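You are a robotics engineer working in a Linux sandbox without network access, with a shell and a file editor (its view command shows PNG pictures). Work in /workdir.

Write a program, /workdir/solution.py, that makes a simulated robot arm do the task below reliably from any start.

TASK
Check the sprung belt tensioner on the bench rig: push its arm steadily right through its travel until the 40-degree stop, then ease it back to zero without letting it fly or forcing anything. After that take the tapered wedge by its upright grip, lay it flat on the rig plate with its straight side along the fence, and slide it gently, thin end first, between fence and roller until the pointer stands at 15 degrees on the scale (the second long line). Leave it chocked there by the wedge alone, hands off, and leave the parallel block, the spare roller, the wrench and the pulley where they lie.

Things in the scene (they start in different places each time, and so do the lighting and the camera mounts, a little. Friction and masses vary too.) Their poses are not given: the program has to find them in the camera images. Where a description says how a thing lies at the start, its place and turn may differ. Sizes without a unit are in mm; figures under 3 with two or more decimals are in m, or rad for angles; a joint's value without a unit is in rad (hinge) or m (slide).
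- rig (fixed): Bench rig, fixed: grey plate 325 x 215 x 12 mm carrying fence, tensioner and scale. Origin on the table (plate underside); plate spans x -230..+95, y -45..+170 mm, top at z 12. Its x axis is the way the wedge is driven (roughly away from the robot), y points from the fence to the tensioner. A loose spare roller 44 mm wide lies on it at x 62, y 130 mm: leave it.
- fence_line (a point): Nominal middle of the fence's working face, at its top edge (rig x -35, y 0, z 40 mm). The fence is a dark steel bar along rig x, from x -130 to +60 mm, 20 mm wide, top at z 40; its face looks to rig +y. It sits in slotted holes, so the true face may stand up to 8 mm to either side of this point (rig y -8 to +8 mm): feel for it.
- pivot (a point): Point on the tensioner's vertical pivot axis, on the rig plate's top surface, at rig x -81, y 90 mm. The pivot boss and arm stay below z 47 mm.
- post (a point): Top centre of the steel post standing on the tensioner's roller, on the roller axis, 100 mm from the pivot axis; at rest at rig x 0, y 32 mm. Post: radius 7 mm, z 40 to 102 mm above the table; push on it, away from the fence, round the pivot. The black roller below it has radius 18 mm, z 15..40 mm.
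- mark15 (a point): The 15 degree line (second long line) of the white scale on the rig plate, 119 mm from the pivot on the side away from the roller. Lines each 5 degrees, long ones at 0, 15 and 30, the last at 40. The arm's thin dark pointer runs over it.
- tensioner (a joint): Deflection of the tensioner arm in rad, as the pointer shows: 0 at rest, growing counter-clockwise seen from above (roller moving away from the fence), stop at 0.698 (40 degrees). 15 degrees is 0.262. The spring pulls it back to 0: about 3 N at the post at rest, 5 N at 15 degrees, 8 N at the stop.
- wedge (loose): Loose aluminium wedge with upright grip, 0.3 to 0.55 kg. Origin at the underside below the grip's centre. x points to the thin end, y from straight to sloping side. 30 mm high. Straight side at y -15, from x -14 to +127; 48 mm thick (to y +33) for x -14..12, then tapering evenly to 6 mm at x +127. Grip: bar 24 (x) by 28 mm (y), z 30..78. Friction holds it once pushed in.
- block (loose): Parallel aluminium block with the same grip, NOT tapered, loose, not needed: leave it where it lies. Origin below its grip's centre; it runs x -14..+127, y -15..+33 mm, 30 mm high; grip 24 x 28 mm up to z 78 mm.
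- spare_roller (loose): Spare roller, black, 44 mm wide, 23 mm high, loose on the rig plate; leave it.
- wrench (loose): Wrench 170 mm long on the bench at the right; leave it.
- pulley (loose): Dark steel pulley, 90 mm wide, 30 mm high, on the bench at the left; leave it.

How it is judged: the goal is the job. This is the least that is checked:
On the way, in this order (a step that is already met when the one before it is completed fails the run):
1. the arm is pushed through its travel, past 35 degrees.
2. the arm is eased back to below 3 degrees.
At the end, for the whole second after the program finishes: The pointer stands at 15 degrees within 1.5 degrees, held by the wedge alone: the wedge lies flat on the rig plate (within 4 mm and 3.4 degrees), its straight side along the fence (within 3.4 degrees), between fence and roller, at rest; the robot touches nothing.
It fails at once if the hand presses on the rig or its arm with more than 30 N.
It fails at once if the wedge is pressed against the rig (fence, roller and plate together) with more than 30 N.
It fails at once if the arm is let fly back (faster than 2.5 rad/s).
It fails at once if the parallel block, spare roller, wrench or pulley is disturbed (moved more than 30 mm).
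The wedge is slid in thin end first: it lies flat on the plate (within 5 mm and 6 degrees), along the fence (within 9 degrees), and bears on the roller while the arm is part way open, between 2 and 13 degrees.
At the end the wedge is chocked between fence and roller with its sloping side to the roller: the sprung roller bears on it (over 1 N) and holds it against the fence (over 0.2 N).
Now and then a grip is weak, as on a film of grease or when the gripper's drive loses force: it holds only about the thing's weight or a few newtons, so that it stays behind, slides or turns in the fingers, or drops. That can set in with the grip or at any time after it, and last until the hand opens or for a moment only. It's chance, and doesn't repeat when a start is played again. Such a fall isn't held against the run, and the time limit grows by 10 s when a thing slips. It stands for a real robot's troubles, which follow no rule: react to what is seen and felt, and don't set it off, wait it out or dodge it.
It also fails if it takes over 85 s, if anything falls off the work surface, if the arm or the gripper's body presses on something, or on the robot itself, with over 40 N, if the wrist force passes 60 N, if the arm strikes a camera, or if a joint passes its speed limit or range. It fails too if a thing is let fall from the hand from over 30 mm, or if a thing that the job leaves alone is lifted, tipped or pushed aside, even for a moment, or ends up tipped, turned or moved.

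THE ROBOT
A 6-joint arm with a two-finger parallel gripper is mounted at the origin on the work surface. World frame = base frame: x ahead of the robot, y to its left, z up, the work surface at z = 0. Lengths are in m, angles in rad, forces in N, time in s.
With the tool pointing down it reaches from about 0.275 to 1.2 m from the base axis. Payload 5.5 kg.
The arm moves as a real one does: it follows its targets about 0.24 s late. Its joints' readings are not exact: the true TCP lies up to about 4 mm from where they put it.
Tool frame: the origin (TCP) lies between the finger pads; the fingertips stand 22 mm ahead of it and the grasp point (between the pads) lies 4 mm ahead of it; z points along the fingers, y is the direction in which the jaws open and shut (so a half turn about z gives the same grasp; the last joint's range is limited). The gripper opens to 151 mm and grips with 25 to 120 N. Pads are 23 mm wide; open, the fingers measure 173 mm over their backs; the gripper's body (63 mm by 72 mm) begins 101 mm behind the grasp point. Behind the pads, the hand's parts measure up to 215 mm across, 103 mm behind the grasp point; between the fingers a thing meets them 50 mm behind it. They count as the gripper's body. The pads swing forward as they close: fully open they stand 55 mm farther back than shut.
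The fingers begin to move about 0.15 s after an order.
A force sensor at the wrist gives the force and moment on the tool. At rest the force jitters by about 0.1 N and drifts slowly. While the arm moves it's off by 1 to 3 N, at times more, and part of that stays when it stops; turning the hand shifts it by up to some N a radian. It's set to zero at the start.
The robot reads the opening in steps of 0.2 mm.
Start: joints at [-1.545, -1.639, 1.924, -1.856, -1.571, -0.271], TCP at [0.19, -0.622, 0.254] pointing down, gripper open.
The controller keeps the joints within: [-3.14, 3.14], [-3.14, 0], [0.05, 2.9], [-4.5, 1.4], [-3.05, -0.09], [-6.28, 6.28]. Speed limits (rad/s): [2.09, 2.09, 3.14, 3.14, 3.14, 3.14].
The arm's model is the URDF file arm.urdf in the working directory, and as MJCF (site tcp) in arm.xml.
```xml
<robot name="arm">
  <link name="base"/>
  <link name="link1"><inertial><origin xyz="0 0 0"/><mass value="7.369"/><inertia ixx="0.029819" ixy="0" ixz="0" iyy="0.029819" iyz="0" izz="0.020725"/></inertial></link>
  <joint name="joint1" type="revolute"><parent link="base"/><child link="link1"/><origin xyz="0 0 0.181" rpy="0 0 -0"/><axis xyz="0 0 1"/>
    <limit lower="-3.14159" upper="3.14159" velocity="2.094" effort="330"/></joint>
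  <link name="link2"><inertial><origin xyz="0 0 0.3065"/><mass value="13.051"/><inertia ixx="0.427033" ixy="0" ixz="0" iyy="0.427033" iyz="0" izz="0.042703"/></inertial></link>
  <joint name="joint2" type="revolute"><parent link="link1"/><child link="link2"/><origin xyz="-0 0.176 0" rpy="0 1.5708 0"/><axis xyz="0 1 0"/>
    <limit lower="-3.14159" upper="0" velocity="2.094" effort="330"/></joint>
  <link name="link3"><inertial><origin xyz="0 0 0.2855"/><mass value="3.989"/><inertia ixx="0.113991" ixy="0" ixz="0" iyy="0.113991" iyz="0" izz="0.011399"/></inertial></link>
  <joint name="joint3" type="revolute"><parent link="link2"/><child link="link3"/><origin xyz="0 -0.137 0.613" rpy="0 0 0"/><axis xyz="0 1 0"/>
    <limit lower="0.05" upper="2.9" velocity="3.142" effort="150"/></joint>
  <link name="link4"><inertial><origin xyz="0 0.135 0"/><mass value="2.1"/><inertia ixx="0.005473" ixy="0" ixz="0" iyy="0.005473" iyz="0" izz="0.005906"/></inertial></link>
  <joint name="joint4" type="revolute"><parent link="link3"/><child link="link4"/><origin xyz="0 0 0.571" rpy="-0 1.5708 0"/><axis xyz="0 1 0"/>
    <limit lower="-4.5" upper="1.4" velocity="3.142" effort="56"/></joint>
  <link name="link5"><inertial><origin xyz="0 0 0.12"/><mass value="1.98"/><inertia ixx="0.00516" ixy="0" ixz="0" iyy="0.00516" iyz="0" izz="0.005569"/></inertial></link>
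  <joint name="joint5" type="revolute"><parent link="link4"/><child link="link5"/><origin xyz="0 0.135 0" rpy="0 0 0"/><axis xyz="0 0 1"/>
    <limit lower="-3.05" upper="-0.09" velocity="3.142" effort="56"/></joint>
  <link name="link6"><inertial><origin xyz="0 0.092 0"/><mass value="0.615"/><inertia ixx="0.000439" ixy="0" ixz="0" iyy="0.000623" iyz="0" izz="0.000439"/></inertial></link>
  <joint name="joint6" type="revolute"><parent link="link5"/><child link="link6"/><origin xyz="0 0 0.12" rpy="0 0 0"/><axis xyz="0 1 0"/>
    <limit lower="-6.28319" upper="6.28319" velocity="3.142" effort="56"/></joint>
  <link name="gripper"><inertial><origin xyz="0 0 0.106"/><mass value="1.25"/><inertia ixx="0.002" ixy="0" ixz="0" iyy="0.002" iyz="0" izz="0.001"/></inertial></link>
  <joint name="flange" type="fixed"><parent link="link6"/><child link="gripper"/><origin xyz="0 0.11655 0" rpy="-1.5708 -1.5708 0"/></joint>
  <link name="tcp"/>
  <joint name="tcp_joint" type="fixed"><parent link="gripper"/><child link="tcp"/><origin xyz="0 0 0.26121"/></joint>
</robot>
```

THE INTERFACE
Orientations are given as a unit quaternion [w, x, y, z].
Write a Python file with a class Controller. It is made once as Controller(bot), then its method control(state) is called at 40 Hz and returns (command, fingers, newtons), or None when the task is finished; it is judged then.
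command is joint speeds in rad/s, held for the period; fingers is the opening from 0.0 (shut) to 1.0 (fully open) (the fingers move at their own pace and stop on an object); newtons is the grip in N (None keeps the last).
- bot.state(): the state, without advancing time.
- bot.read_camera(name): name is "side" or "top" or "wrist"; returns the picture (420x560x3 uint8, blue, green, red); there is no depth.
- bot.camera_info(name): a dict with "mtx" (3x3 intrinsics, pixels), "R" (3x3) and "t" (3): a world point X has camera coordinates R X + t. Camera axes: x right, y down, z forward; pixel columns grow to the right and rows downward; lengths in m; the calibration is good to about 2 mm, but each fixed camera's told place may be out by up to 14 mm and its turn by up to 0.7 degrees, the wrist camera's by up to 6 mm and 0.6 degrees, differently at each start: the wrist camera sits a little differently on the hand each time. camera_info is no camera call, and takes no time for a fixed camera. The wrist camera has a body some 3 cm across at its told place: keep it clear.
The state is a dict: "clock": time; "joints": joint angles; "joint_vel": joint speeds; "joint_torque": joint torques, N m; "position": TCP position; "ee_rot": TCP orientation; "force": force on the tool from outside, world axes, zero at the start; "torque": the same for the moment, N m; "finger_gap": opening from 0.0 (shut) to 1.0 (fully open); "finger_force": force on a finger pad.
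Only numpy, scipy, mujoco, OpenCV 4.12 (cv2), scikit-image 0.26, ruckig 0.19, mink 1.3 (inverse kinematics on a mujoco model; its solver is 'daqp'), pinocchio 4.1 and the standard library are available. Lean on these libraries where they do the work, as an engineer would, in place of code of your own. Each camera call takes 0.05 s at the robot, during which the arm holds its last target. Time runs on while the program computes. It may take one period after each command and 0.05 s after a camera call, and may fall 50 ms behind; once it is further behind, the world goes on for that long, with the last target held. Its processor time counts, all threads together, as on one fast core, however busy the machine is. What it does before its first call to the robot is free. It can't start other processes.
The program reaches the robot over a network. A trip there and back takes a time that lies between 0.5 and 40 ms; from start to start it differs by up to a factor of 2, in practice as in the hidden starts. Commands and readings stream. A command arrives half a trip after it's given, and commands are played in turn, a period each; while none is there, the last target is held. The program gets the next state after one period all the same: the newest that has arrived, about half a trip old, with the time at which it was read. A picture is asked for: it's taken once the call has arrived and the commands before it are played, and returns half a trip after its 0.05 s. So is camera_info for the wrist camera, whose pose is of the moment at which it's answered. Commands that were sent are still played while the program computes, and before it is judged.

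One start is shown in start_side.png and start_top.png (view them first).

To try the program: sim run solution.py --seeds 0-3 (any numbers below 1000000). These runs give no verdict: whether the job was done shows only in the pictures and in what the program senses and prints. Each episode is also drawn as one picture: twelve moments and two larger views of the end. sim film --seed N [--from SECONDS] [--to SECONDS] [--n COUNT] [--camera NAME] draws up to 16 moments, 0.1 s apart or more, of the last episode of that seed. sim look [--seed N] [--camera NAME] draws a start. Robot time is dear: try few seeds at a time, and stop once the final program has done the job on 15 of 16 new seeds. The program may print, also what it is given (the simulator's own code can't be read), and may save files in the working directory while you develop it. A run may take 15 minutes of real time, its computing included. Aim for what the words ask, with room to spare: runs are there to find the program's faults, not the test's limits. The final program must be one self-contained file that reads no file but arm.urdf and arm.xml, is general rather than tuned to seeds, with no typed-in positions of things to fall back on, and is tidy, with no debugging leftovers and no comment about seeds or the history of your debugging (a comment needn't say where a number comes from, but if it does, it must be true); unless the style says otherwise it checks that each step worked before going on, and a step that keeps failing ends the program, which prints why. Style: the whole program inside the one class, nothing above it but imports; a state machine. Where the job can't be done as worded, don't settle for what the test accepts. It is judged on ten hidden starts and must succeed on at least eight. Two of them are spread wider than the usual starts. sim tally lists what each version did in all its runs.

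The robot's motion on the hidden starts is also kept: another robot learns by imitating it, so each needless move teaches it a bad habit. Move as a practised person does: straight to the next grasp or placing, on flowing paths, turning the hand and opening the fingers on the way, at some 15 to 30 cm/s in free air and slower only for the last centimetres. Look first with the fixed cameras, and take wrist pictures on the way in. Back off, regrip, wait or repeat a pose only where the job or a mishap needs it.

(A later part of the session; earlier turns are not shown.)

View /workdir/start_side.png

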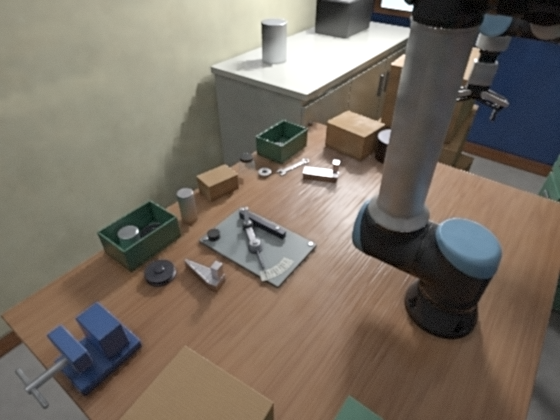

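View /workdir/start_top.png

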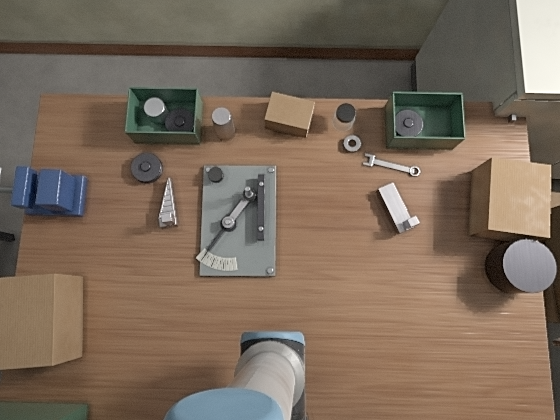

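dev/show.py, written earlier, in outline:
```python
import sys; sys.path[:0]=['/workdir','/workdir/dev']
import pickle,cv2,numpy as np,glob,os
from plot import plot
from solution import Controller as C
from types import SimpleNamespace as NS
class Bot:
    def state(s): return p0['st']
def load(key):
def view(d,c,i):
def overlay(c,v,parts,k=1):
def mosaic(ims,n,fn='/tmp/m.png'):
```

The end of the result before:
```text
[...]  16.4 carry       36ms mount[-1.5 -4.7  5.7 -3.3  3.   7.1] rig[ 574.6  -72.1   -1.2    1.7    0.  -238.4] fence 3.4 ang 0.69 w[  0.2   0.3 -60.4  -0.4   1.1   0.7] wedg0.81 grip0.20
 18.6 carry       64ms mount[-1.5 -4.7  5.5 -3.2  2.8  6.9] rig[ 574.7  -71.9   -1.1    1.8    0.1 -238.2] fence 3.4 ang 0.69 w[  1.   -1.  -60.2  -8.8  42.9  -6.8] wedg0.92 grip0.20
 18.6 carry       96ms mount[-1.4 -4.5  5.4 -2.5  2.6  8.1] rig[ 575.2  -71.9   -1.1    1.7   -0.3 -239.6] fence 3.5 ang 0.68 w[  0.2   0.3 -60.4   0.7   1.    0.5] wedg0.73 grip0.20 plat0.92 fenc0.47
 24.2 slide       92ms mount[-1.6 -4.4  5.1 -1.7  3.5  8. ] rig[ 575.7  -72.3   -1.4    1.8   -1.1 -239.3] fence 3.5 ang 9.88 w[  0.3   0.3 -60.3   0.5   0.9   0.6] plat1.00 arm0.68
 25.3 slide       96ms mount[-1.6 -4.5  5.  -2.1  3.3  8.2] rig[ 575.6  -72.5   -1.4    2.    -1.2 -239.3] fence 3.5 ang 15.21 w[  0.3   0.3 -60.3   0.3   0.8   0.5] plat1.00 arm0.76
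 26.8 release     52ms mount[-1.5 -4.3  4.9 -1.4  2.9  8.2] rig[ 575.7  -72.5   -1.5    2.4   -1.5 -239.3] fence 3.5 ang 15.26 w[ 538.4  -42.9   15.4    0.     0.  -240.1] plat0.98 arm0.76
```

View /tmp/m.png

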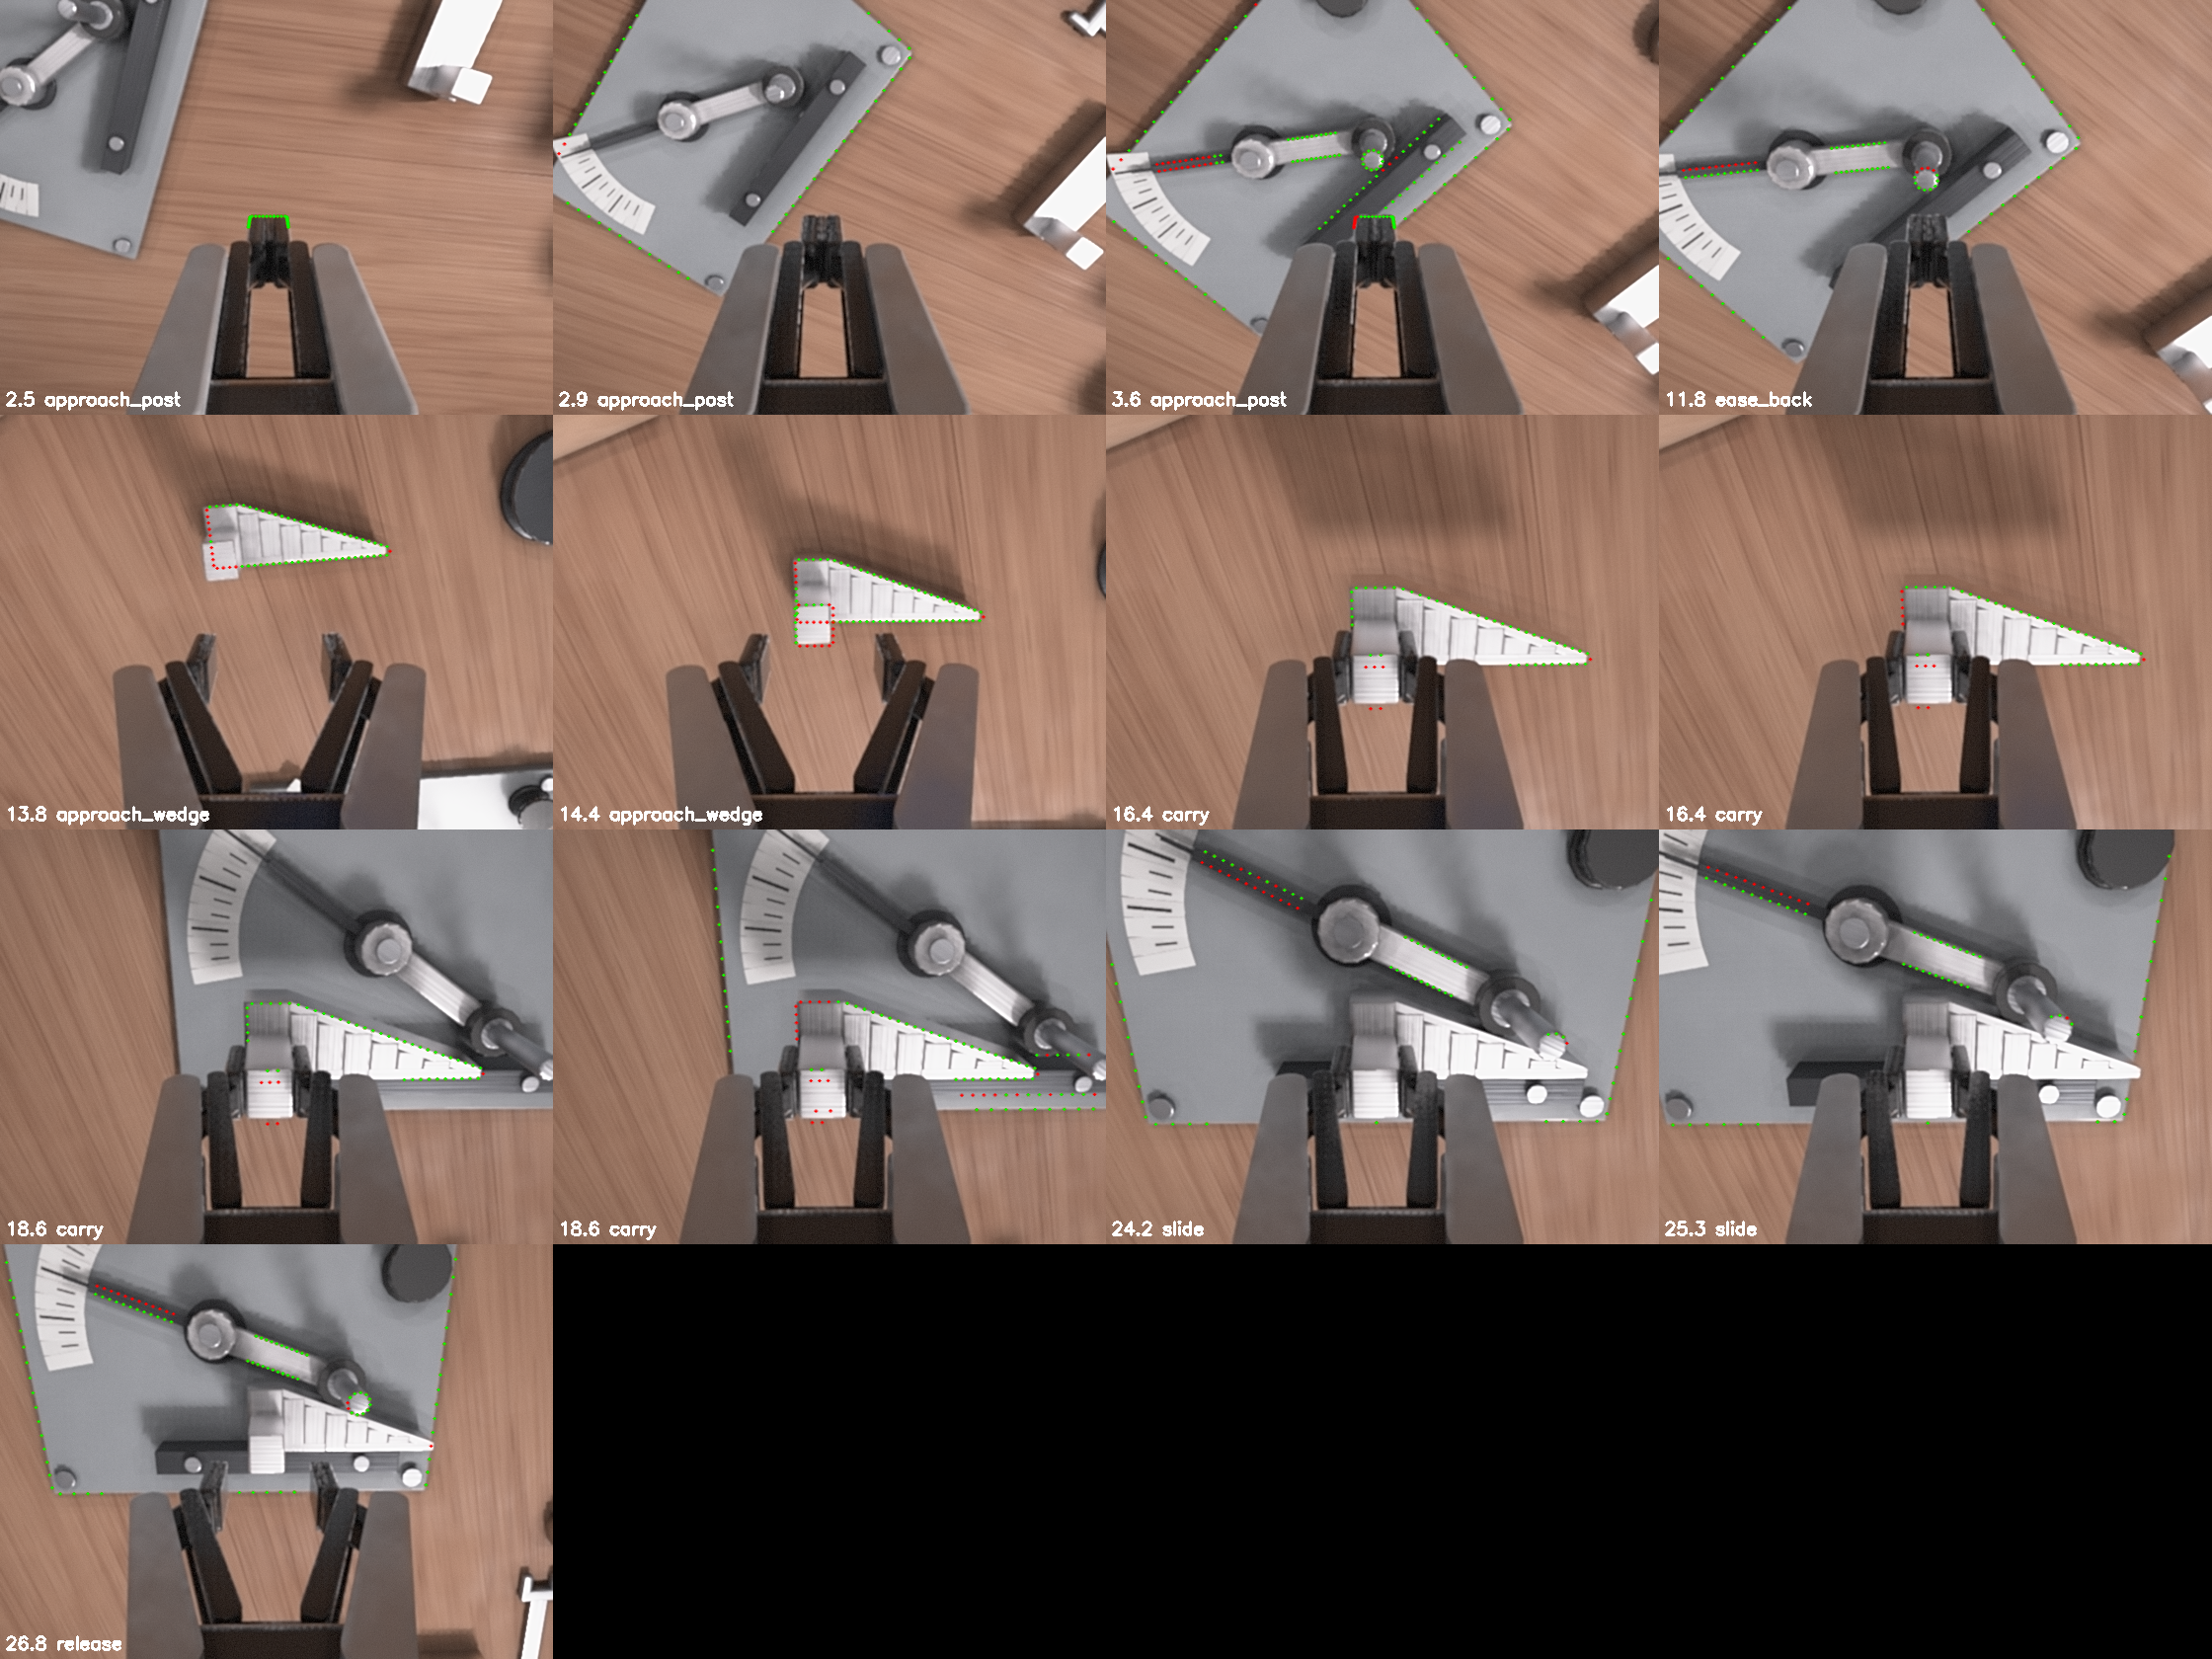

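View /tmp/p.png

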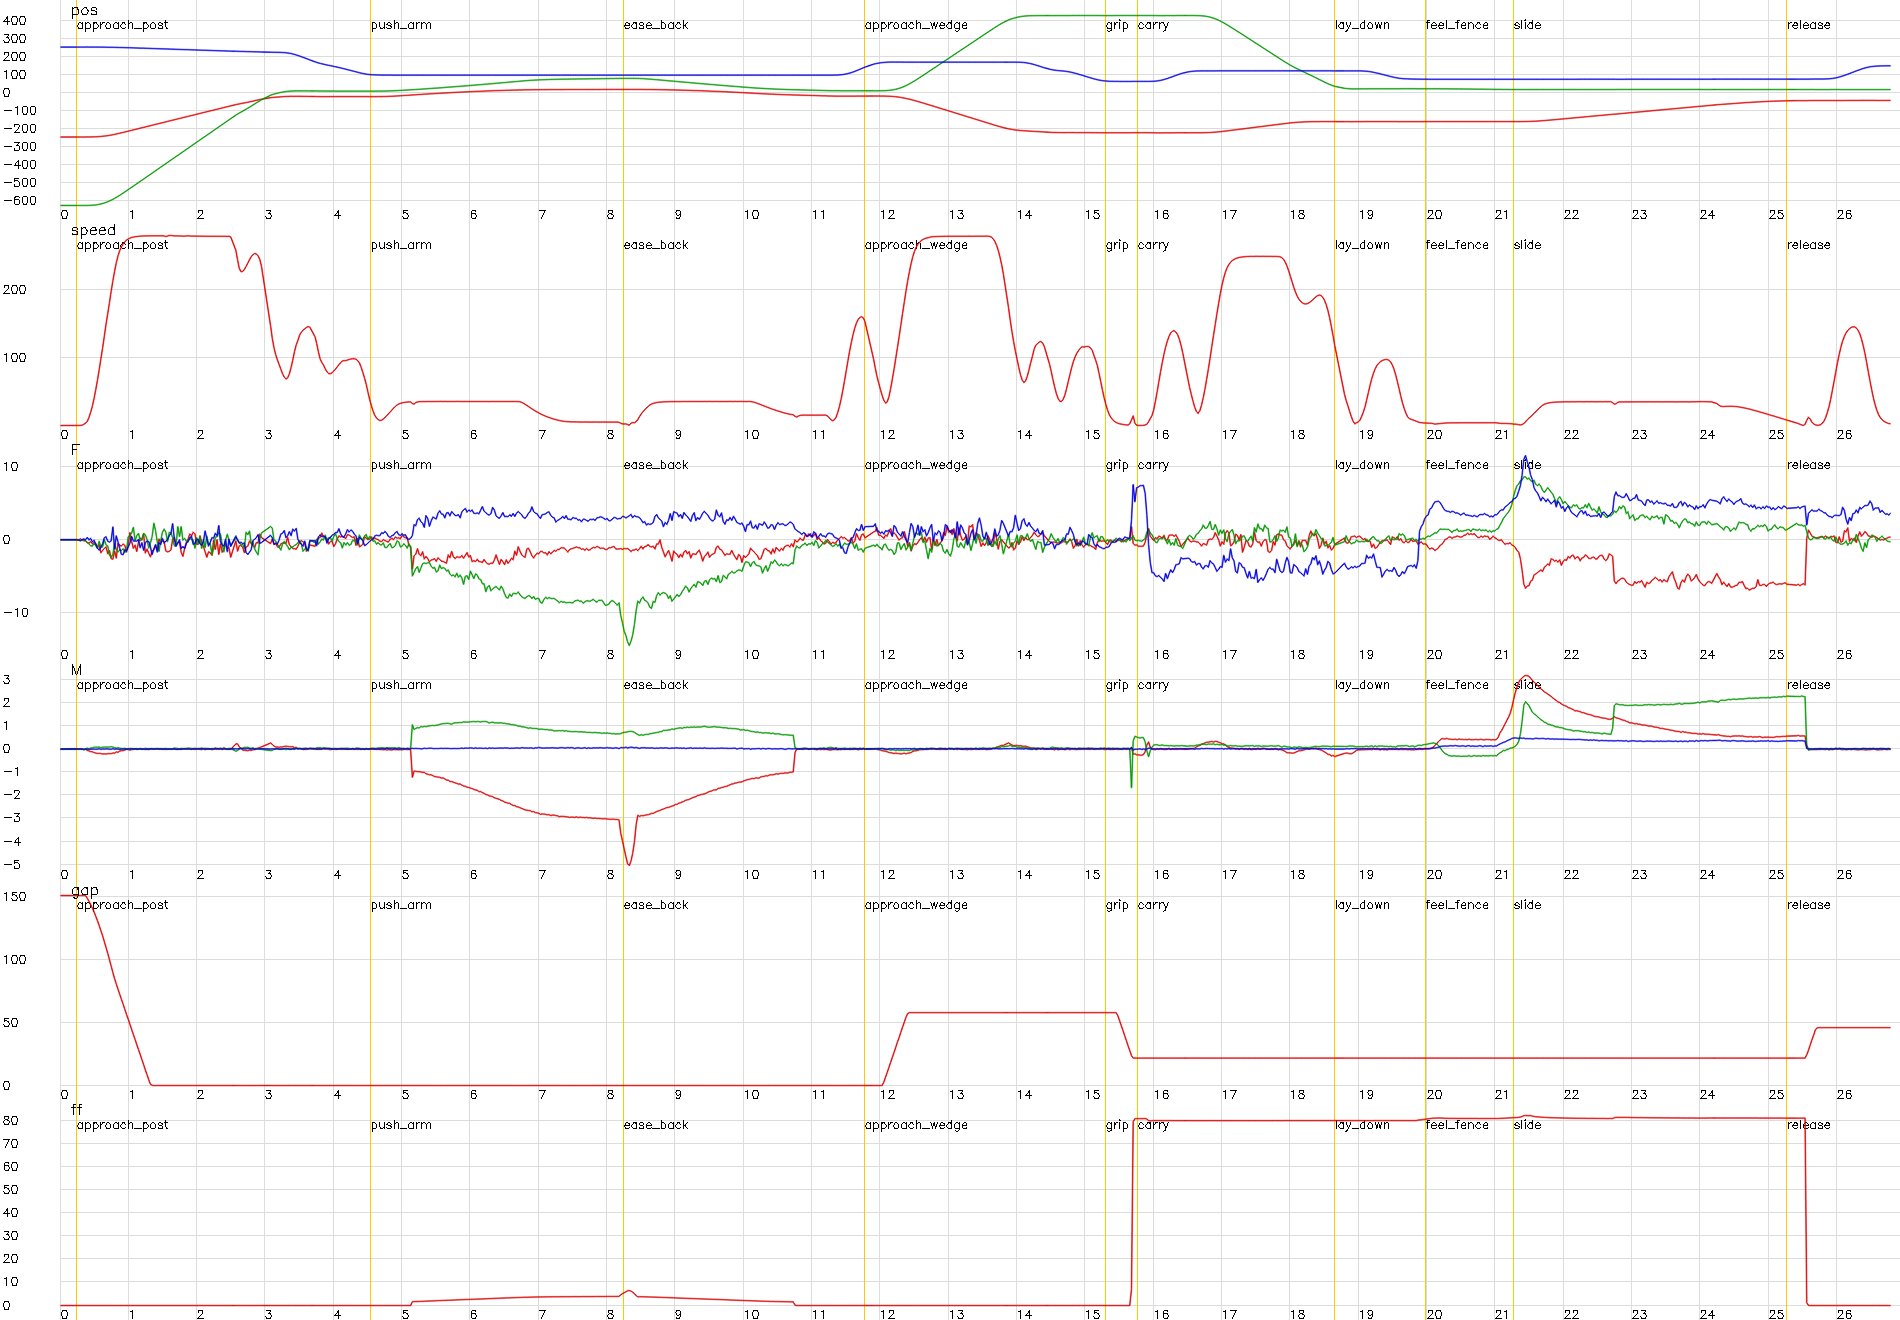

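```bash
cd /workdir; python3 dev/show.py "" 18.5 26.5 >/dev/null; cat > /tmp/c.py <<'E'
import sys; sys.path[:0]=['/workdir/dev']
from show import *
np.set_printoptions(precision=2,suppress=True,linewidth=200)
d,c=load('')
c.x=d['L'][-1]['x']; R=c.rig_axes()
for l in d['L']:
    s=l['st'];t=s['clock']
    if 5<t<5.2 or 8.05<t<8.5 or 10.6<t<10.8 or 15.5<t<16.1 or 19.4<t<21.7 or 22.6<t<22.8:
      if 19.4<t<21.7 and round(t*40)%3: continue
      print(f'{t:.3f}',l['state'][:8],(s['position']-c.x[6:9])@R*1e3,(l['pose'][:3]-c.x[6:9])@R*1e3,'F',s['force']@R,'M',s['torque']@R,f"{s['finger_gap']*151:.1f}", f"{np.degrees(c.pose_of(c.hand(s))[3]-c.x[11])-54.5:.1f}")
ims=[]
for i,box in((5,(220,130,440,280)),(6,(220,160,500,310))):
    f=d['F'][i]; v=view(d,c,f['v']); c.x=f['x']; c.held=f['held']; o=overlay(c,v,f['parts'],5); ims.append(o[box[1]*5:box[3]*5,box[0]*5:box[0]*5+1400])
cv2.imwrite('/tmp/z.png',np.vstack(ims))
E
python3 /tmp/c.py
```

View /tmp/z.png

```text
5.025 push_arm [-13.99  15.39  99.42] [-10.06  19.06  99.38] F [-0.6  -1.12 -0.35] M [-0.02  0.03  0.01] 0.0 -2.4
5.050 push_arm [-13.36  15.96  99.42] [-9.43 19.69 99.38] F [-0.72 -1.33 -0.27] M [-0.01  0.    0.02] 0.0 -2.0
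5.075 push_arm [-12.72  16.54  99.41] [-8.81 20.32 99.38] F [-0.68 -1.69 -0.85] M [-0.02  0.03  0.02] 0.0 -1.5
5.100 push_arm [-12.08  17.13  99.41] [-8.19 20.96 99.38] F [-1.8  -1.11 -0.88] M [-0.01  0.03  0.01] 0.0 -1.0
5.125 push_arm [-11.45  17.73  99.41] [-7.57 21.61 99.38] F [-1.96 -1.53 -0.77] M [-0.03  0.03  0.02] 0.0 -0.5
5.150 push_arm [-10.82  18.32  99.41] [-6.96 22.25 99.38] F [-5.02 -5.51 -0.39] M [-1.22  1.05  0.04] -0.0 0.0
5.175 push_arm [-10.27  18.85  99.37] [-6.36 22.91 99.38] F [-3.19 -5.04  1.09] M [-0.95  0.85  0.02] 0.0 0.5
8.075 push_arm [19.7  80.52 99.43] [19.78 81.98 99.38] F [-1.99 -8.91  1.83] M [-3.03  0.66  0.04] 0.0 40.2
8.100 push_arm [19.72 80.65 99.43] [19.79 82.1  99.38] F [-1.91 -9.06  2.1 ] M [-3.03  0.67  0.04] 0.0 40.2
8.125 push_arm [19.73 80.77 99.43] [19.8  82.23 99.38] F [-2.24 -9.28  2.05] M [-3.04  0.65  0.06] 0.0 40.3
8.150 push_arm [19.75 80.9  99.43] [19.81 82.36 99.38] F [-2.27 -9.51  1.89] M [-3.05  0.66  0.05] 0.0 40.4
8.175 push_arm [19.76 81.03 99.43] [19.82 82.48 99.38] F [-2.25 -9.22  1.95] M [-3.07  0.65  0.03] 0.0 40.5
8.200 push_arm [19.77 81.13 99.43] [19.84 82.61 99.38] F [ -2.22 -10.96   1.95] M [-3.64  0.67  0.06] 0.0 40.5
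8.225 push_arm [19.79 81.19 99.43] [19.85 82.74 99.38] F [ -2.3  -11.92   2.25] M [-3.97  0.7   0.06] 0.0 40.6
8.250 ease_bac [19.81 81.24 99.43] [19.83 82.55 99.38] F [ -2.2  -13.12   2.18] M [-4.32  0.72  0.06] 0.0 40.7
8.275 ease_bac [19.82 81.3  99.43] [19.81 82.29 99.38] F [ -2.23 -13.68   2.05] M [-4.65  0.73  0.08] 0.0 40.7
8.300 ease_bac [19.84 81.35 99.44] [19.78 81.98 99.38] F [ -2.19 -14.56   2.18] M [-4.96  0.74  0.05] 0.0 40.8
8.325 ease_bac [19.85 81.36 99.44] [19.74 81.6  99.38] F [ -2.38 -15.06   2.33] M [-5.03  0.76  0.07] 0.0 40.8
8.350 ease_bac [19.85 81.32 99.44] [19.7  81.16 99.38] F [ -2.59 -14.48   2.5 ] M [-4.84  0.77  0.08] 0.0 40.8
8.375 ease_bac [19.86 81.19 99.44] [19.64 80.65 99.38] F [ -2.42 -13.64   2.07] M [-4.5   0.76  0.08] 0.0 40.8
8.400 ease_bac [19.84 81.11 99.44] [19.58 80.08 99.38] F [ -2.4  -12.17   2.34] M [-4.01  0.73  0.05] 0.0 40.7
8.425 ease_bac [19.81 80.99 99.43] [19.51 79.45 99.38] F [ -2.28 -10.28   2.2 ] M [-3.28  0.67  0.07] 0.0 40.6
8.450 ease_bac [19.78 80.84 99.43] [19.42 78.76 99.38] F [-2.48 -8.99  2.18] M [-2.86  0.63  0.05] 0.0 40.4
8.475 ease_bac [19.73 80.56 99.43] [19.33 78.   99.38] F [-2.2  -9.22  2.06] M [-2.91  0.6   0.03] 0.0 40.2
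10.625 ease_bac [-9.57 19.45 99.36] [-11.31  17.85  99.38] F [-1.81 -4.02  1.02] M [-1.03  0.62 -0.  ] 0.0 1.1
10.650 ease_bac [-9.87 19.14 99.36] [-11.59  17.59  99.38] F [-1.76 -4.11  1.22] M [-1.03  0.61  0.02] 0.0 0.8
10.675 ease_bac [-10.17  18.85  99.36] [-11.86  17.33  99.38] F [-1.96 -3.97  1.44] M [-1.    0.6   0.02] 0.0 0.6
10.700 ease_bac [-10.46  18.56  99.36] [-12.14  17.07  99.38] F [-1.55 -3.74  1.4 ] M [-1.    0.6   0.01] 0.0 0.3
10.725 ease_bac [-10.75  18.28  99.36] [-12.42  16.81  99.38] F [-1.95 -3.84  1.12] M [-0.98  0.6   0.01] 0.0 0.1
10.750 ease_bac [-11.03  18.02  99.36] [-12.7   16.55  99.38] F [-1.02 -1.97  0.49] M [-0.16  0.07  0.02] 0.0 -0.1
10.775 ease_bac [-11.27  17.84  99.37] [-12.98  16.29  99.38] F [-1.26 -1.41  0.32] M [0.   0.03 0.01] 0.0 -0.3
15.525 grip [-220.87  430.46   64.33] [-220.86  430.47   64.13] F [-0.71 -1.56 -0.42] M [-0.01  0.02  0.  ] 47.6 35.7
15.550 grip [-220.87  430.46   64.28] [-220.86  430.47   64.13] F [-0.58 -1.76 -0.48] M [-0.01  0.03  0.02] 43.8 35.7
15.575 grip [-220.87  430.47   64.25] [-220.86  430.47   64.13] F [-0.55 -1.69 -0.11] M [0.   0.02 0.02] 39.7 35.7
15.600 grip [-220.86  430.47   64.23] [-220.86  430.47   64.13] F [-0.42 -1.76 -0.2 ] M [-0.01  0.03  0.01] 35.7 35.7
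15.625 grip [-220.86  430.47   64.2 ] [-220.86  430.47   64.13] F [-0.32 -1.36 -0.25] M [-0.    0.03  0.03] 31.6 35.7
15.650 grip [-220.86  430.47   64.19] [-220.86  430.47   64.13] F [-0.25 -1.62 -0.32] M [-0.01  0.03  0.01] 27.8 35.7
15.675 grip [-220.97  430.48   64.15] [-220.86  430.47   64.13] F [ 1.33 -1.27  2.24] M [ 0.05 -1.67  0.07] 23.7 35.7
15.700 grip [-220.63  430.65   64.49] [-220.86  430.47   64.13] F [-0.98 -0.95  7.08] M [-0.22  0.35 -0.04] 21.8 35.7
15.725 grip [-220.52  430.77   64.6 ] [-220.86  430.47   64.13] F [-1.18 -1.52  4.74] M [-0.21  0.55 -0.01] 21.8 35.7
15.750 grip [-220.54  430.76   64.59] [-220.86  430.47   64.13] F [-1.17 -1.61  6.66] M [-0.25  0.52 -0.01] 21.8 35.7
15.775 carry [-220.53  430.76   64.59] [-220.86  430.47   64.14] F [-1.34 -1.6   6.75] M [-0.25  0.5   0.  ] 21.8 35.7
15.800 carry [-220.53  430.76   64.59] [-220.86  430.47   64.21] F [-1.34 -1.64  6.92] M [-0.26  0.48  0.01] 21.8 35.7
15.825 carry [-220.53  430.76   64.59] [-220.86  430.47   64.41] F [-1.35 -1.69  6.93] M [-0.26  0.5  -0.01] 21.8 35.7
15.850 carry [-220.53  430.76   64.59] [-220.86  430.47   64.8 ] F [-1.32 -1.53  6.99] M [-0.24  0.49  0.  ] 21.8 35.7
15.875 carry [-220.54  430.76   64.6 ] [-220.86  430.47   65.43] F [-0.81 -1.29  5.9 ] M [-0.12  0.32 -0.01] 21.8 35.7
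15.900 carry [-220.54  430.75   64.62] [-220.86  430.47   66.38] F [ 0.27 -0.47  2.9 ] M [ 0.17 -0.08  0.  ] 21.8 35.7
15.925 carry [-220.57  430.71   64.67] [-220.86  430.47   67.7 ] F [ 1.07 -0.05 -1.08] M [ 0.31 -0.33  0.03] 21.8 35.7
15.950 carry [-220.73  430.58   64.73] [-220.86  430.47   69.45] F [ 0.03 -0.58 -3.6 ] M [ 0.08 -0.08  0.04] 21.8 35.7
15.975 carry [-220.92  430.42   64.89] [-220.86  430.47   71.64] F [-0.27 -0.78 -5.01] M [ 0.02  0.08 -0.  ] 21.8 35.7
16.000 carry [-221.12  430.27   65.27] [-220.86  430.47   74.23] F [-0.56 -1.25 -5.01] M [-0.01  0.18  0.01] 21.8 35.7
16.025 carry [-221.26  430.16   65.96] [-220.86  430.47   77.18] F [-0.19 -1.82 -5.44] M [-0.03  0.19  0.01] 21.8 35.7
16.050 carry [-221.34  430.1    67.01] [-220.86  430.47   80.41] F [-0.32 -1.89 -5.53] M [0.   0.19 0.02] 21.8 35.7
16.075 carry [-221.39  430.06   68.44] [-220.86  430.47   83.86] F [ 0.03 -1.39 -5.39] M [0.   0.16 0.  ] 21.8 35.7
19.417 lay_down [-158.71   23.69   96.61] [-158.58   23.7    82.78] F [-0.47 -1.16 -4.59] M [-0.03  0.12  0.  ] 21.8 35.5
19.492 lay_down [-158.77   23.71   89.49] [-158.58   23.7    78.9 ] F [-0.06 -1.4  -4.82] M [-0.02  0.1   0.02] 21.8 35.5
19.567 lay_down [-158.94   23.75   83.59] [-158.58   23.7    77.71] F [-0.06 -1.46 -5.29] M [-0.01  0.13  0.02] 21.8 35.5
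19.642 lay_down [-159.09   23.79   79.94] [-158.58   23.7    77.54] F [-0.77 -0.71 -4.85] M [-0.02  0.14  0.02] 21.8 35.5
19.717 lay_down [-159.1    23.79   78.32] [-158.58   23.7    77.24] F [-0.82 -1.47 -4.15] M [-0.03  0.14  0.01] 21.8 35.5
19.792 lay_down [-159.02   23.78   77.6 ] [-158.58   23.7    76.94] F [-0.69 -1.27 -4.17] M [-0.03  0.14  0.01] 21.8 35.5
19.867 lay_down [-158.99   23.78   77.1 ] [-158.58   23.7    76.64] F [-1.05 -1.65 -3.35] M [-0.02  0.16  0.02] 21.8 35.5
19.942 lay_down [-158.88   23.76   76.79] [-158.58   23.7    76.34] F [-1.35 -1.26 -1.68] M [-0.    0.19  0.01] 21.8 35.5
20.017 feel_fen [-158.78   23.74   76.54] [-158.58   23.5    76.24] F [-1.82 -0.96 -0.45] M [0.02 0.22 0.01] 21.8 35.5
20.092 feel_fen [-158.68   23.62   76.35] [-158.58   23.2    76.25] F [-2.02 -0.66  1.01] M [0.08 0.27 0.05] 21.8 35.5
20.167 feel_fen [-158.62   23.48   76.31] [-158.58   22.9    76.28] F [-1.9  -0.22  1.44] M [0.32 0.16 0.08] 21.8 35.5
20.242 feel_fen [-158.57   23.27   76.31] [-158.58   22.6    76.3 ] F [-1.11 -0.    0.46] M [ 0.45 -0.14  0.13] 21.8 35.5
20.317 feel_fen [-158.54   22.99   76.31] [-158.58   22.3    76.31] F [-0.44 -0.04  0.03] M [ 0.43 -0.28  0.13] 21.8 35.5
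20.392 feel_fen [-158.54   22.7    76.32] [-158.58   22.     76.32] F [-0.43 -0.17 -0.01] M [ 0.42 -0.29  0.14] 21.8 35.5
20.467 feel_fen [-158.54   22.4    76.33] [-158.58   21.7    76.33] F [-0.35 -0.3  -0.28] M [ 0.43 -0.3   0.13] 21.8 35.5
20.542 feel_fen [-158.54   22.11   76.33] [-158.58   21.4    76.33] F [-0.17 -0.2  -0.2 ] M [ 0.41 -0.3   0.13] 21.8 35.5
20.617 feel_fen [-158.55   21.81   76.33] [-158.58   21.1    76.34] F [-0.05 -0.04 -0.52] M [ 0.43 -0.29  0.14] 21.8 35.5
20.692 feel_fen [-158.55   21.51   76.34] [-158.58   20.8    76.34] F [ 0.06 -0.02 -0.52] M [ 0.41 -0.28  0.13] 21.8 35.5
20.767 feel_fen [-158.55   21.21   76.34] [-158.58   20.5    76.34] F [-0.47 -0.02 -0.41] M [ 0.41 -0.29  0.14] 21.8 35.5
20.842 feel_fen [-158.56   20.91   76.34] [-158.58   20.2    76.35] F [-0.27 -0.18 -0.26] M [ 0.4  -0.3   0.14] 21.8 35.5
20.917 feel_fen [-158.56   20.61   76.34] [-158.58   19.9    76.35] F [-0.71 -0.2  -0.68] M [ 0.41 -0.29  0.13] 21.8 35.5
20.992 feel_fen [-158.56   20.31   76.34] [-158.58   19.6    76.36] F [-0.5  -0.23 -0.43] M [ 0.4  -0.28  0.14] 21.8 35.5
21.067 feel_fen [-158.56   20.03   76.35] [-158.58   19.3    76.36] F [-0.85  0.56  0.12] M [ 0.69 -0.16  0.22] 21.8 35.5
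21.142 feel_fen [-158.58   19.8    76.34] [-158.58   19.     76.38] F [-1.38  1.76  0.65] M [ 1.09 -0.06  0.31] 21.8 35.5
21.217 feel_fen [-158.6    19.58   76.34] [-158.58   18.7    76.4 ] F [-1.21  2.74  1.26] M [1.54 0.04 0.42] 21.8 35.5
21.292 slide [-158.61   19.42   76.34] [-158.39   18.62   76.42] F [-1.81  5.33  1.82] M [2.44 0.13 0.49] 21.8 35.5
21.367 slide [-158.6    19.32   76.35] [-157.64   18.68   76.46] F [-3.37  6.66  3.57] M [3.01 0.64 0.48] 21.8 35.5
21.442 slide [-158.43   19.33   76.33] [-156.33   18.75   76.54] F [-7.42  7.2   7.72] M [3.19 2.05 0.45] 21.8 35.5
21.517 slide [-157.72   19.36   76.3 ] [-154.46   18.81   76.62] F [-6.46  6.66  5.02] M [3.07 1.74 0.45] 21.8 35.5
21.592 slide [-156.48   19.38   76.33] [-152.02   18.87   76.67] F [-5.47  6.14  2.86] M [2.83 1.48 0.47] 21.8 35.5
21.667 slide [-154.67   19.4    76.36] [-149.39   18.93   76.71] F [-4.95  5.88  1.5 ] M [2.62 1.27 0.46] 21.8 35.5
22.617 slide [-121.97   19.57   76.62] [-116.14   19.28   76.87] F [-3.64  1.67 -0.27] M [1.33 0.67 0.37] 21.8 35.5
22.642 slide [-121.09   19.57   76.62] [-115.27   19.28   76.87] F [-3.41  1.61 -0.61] M [1.3  0.66 0.36] 21.8 35.5
22.667 slide [-120.21   19.58   76.62] [-114.39   19.28   76.87] F [-2.73  1.88 -0.55] M [1.29 0.65 0.36] 21.8 35.5
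22.692 slide [-119.34   19.58   76.63] [-113.52   19.28   76.88] F [-2.85  1.85 -0.24] M [1.29 0.64 0.36] 21.8 35.5
22.717 slide [-118.46   19.58   76.63] [-112.64   19.29   76.88] F [-3.05  2.05  0.04] M [1.34 0.9  0.36] 21.8 35.5
22.742 slide [-117.66   19.59   76.6 ] [-111.77   19.29   76.89] F [-6.42  2.51  2.08] M [1.4  1.89 0.36] 21.8 35.5
22.767 slide [-116.88   19.61   76.56] [-110.89   19.29   76.9 ] F [-6.79  2.31  2.7 ] M [1.35 1.95 0.36] 21.8 35.5
22.792 slide [-116.05   19.62   76.54] [-110.02   19.3    76.91] F [-6.43  2.58  2.2 ] M [1.33 1.94 0.37] 21.8 35.5
```

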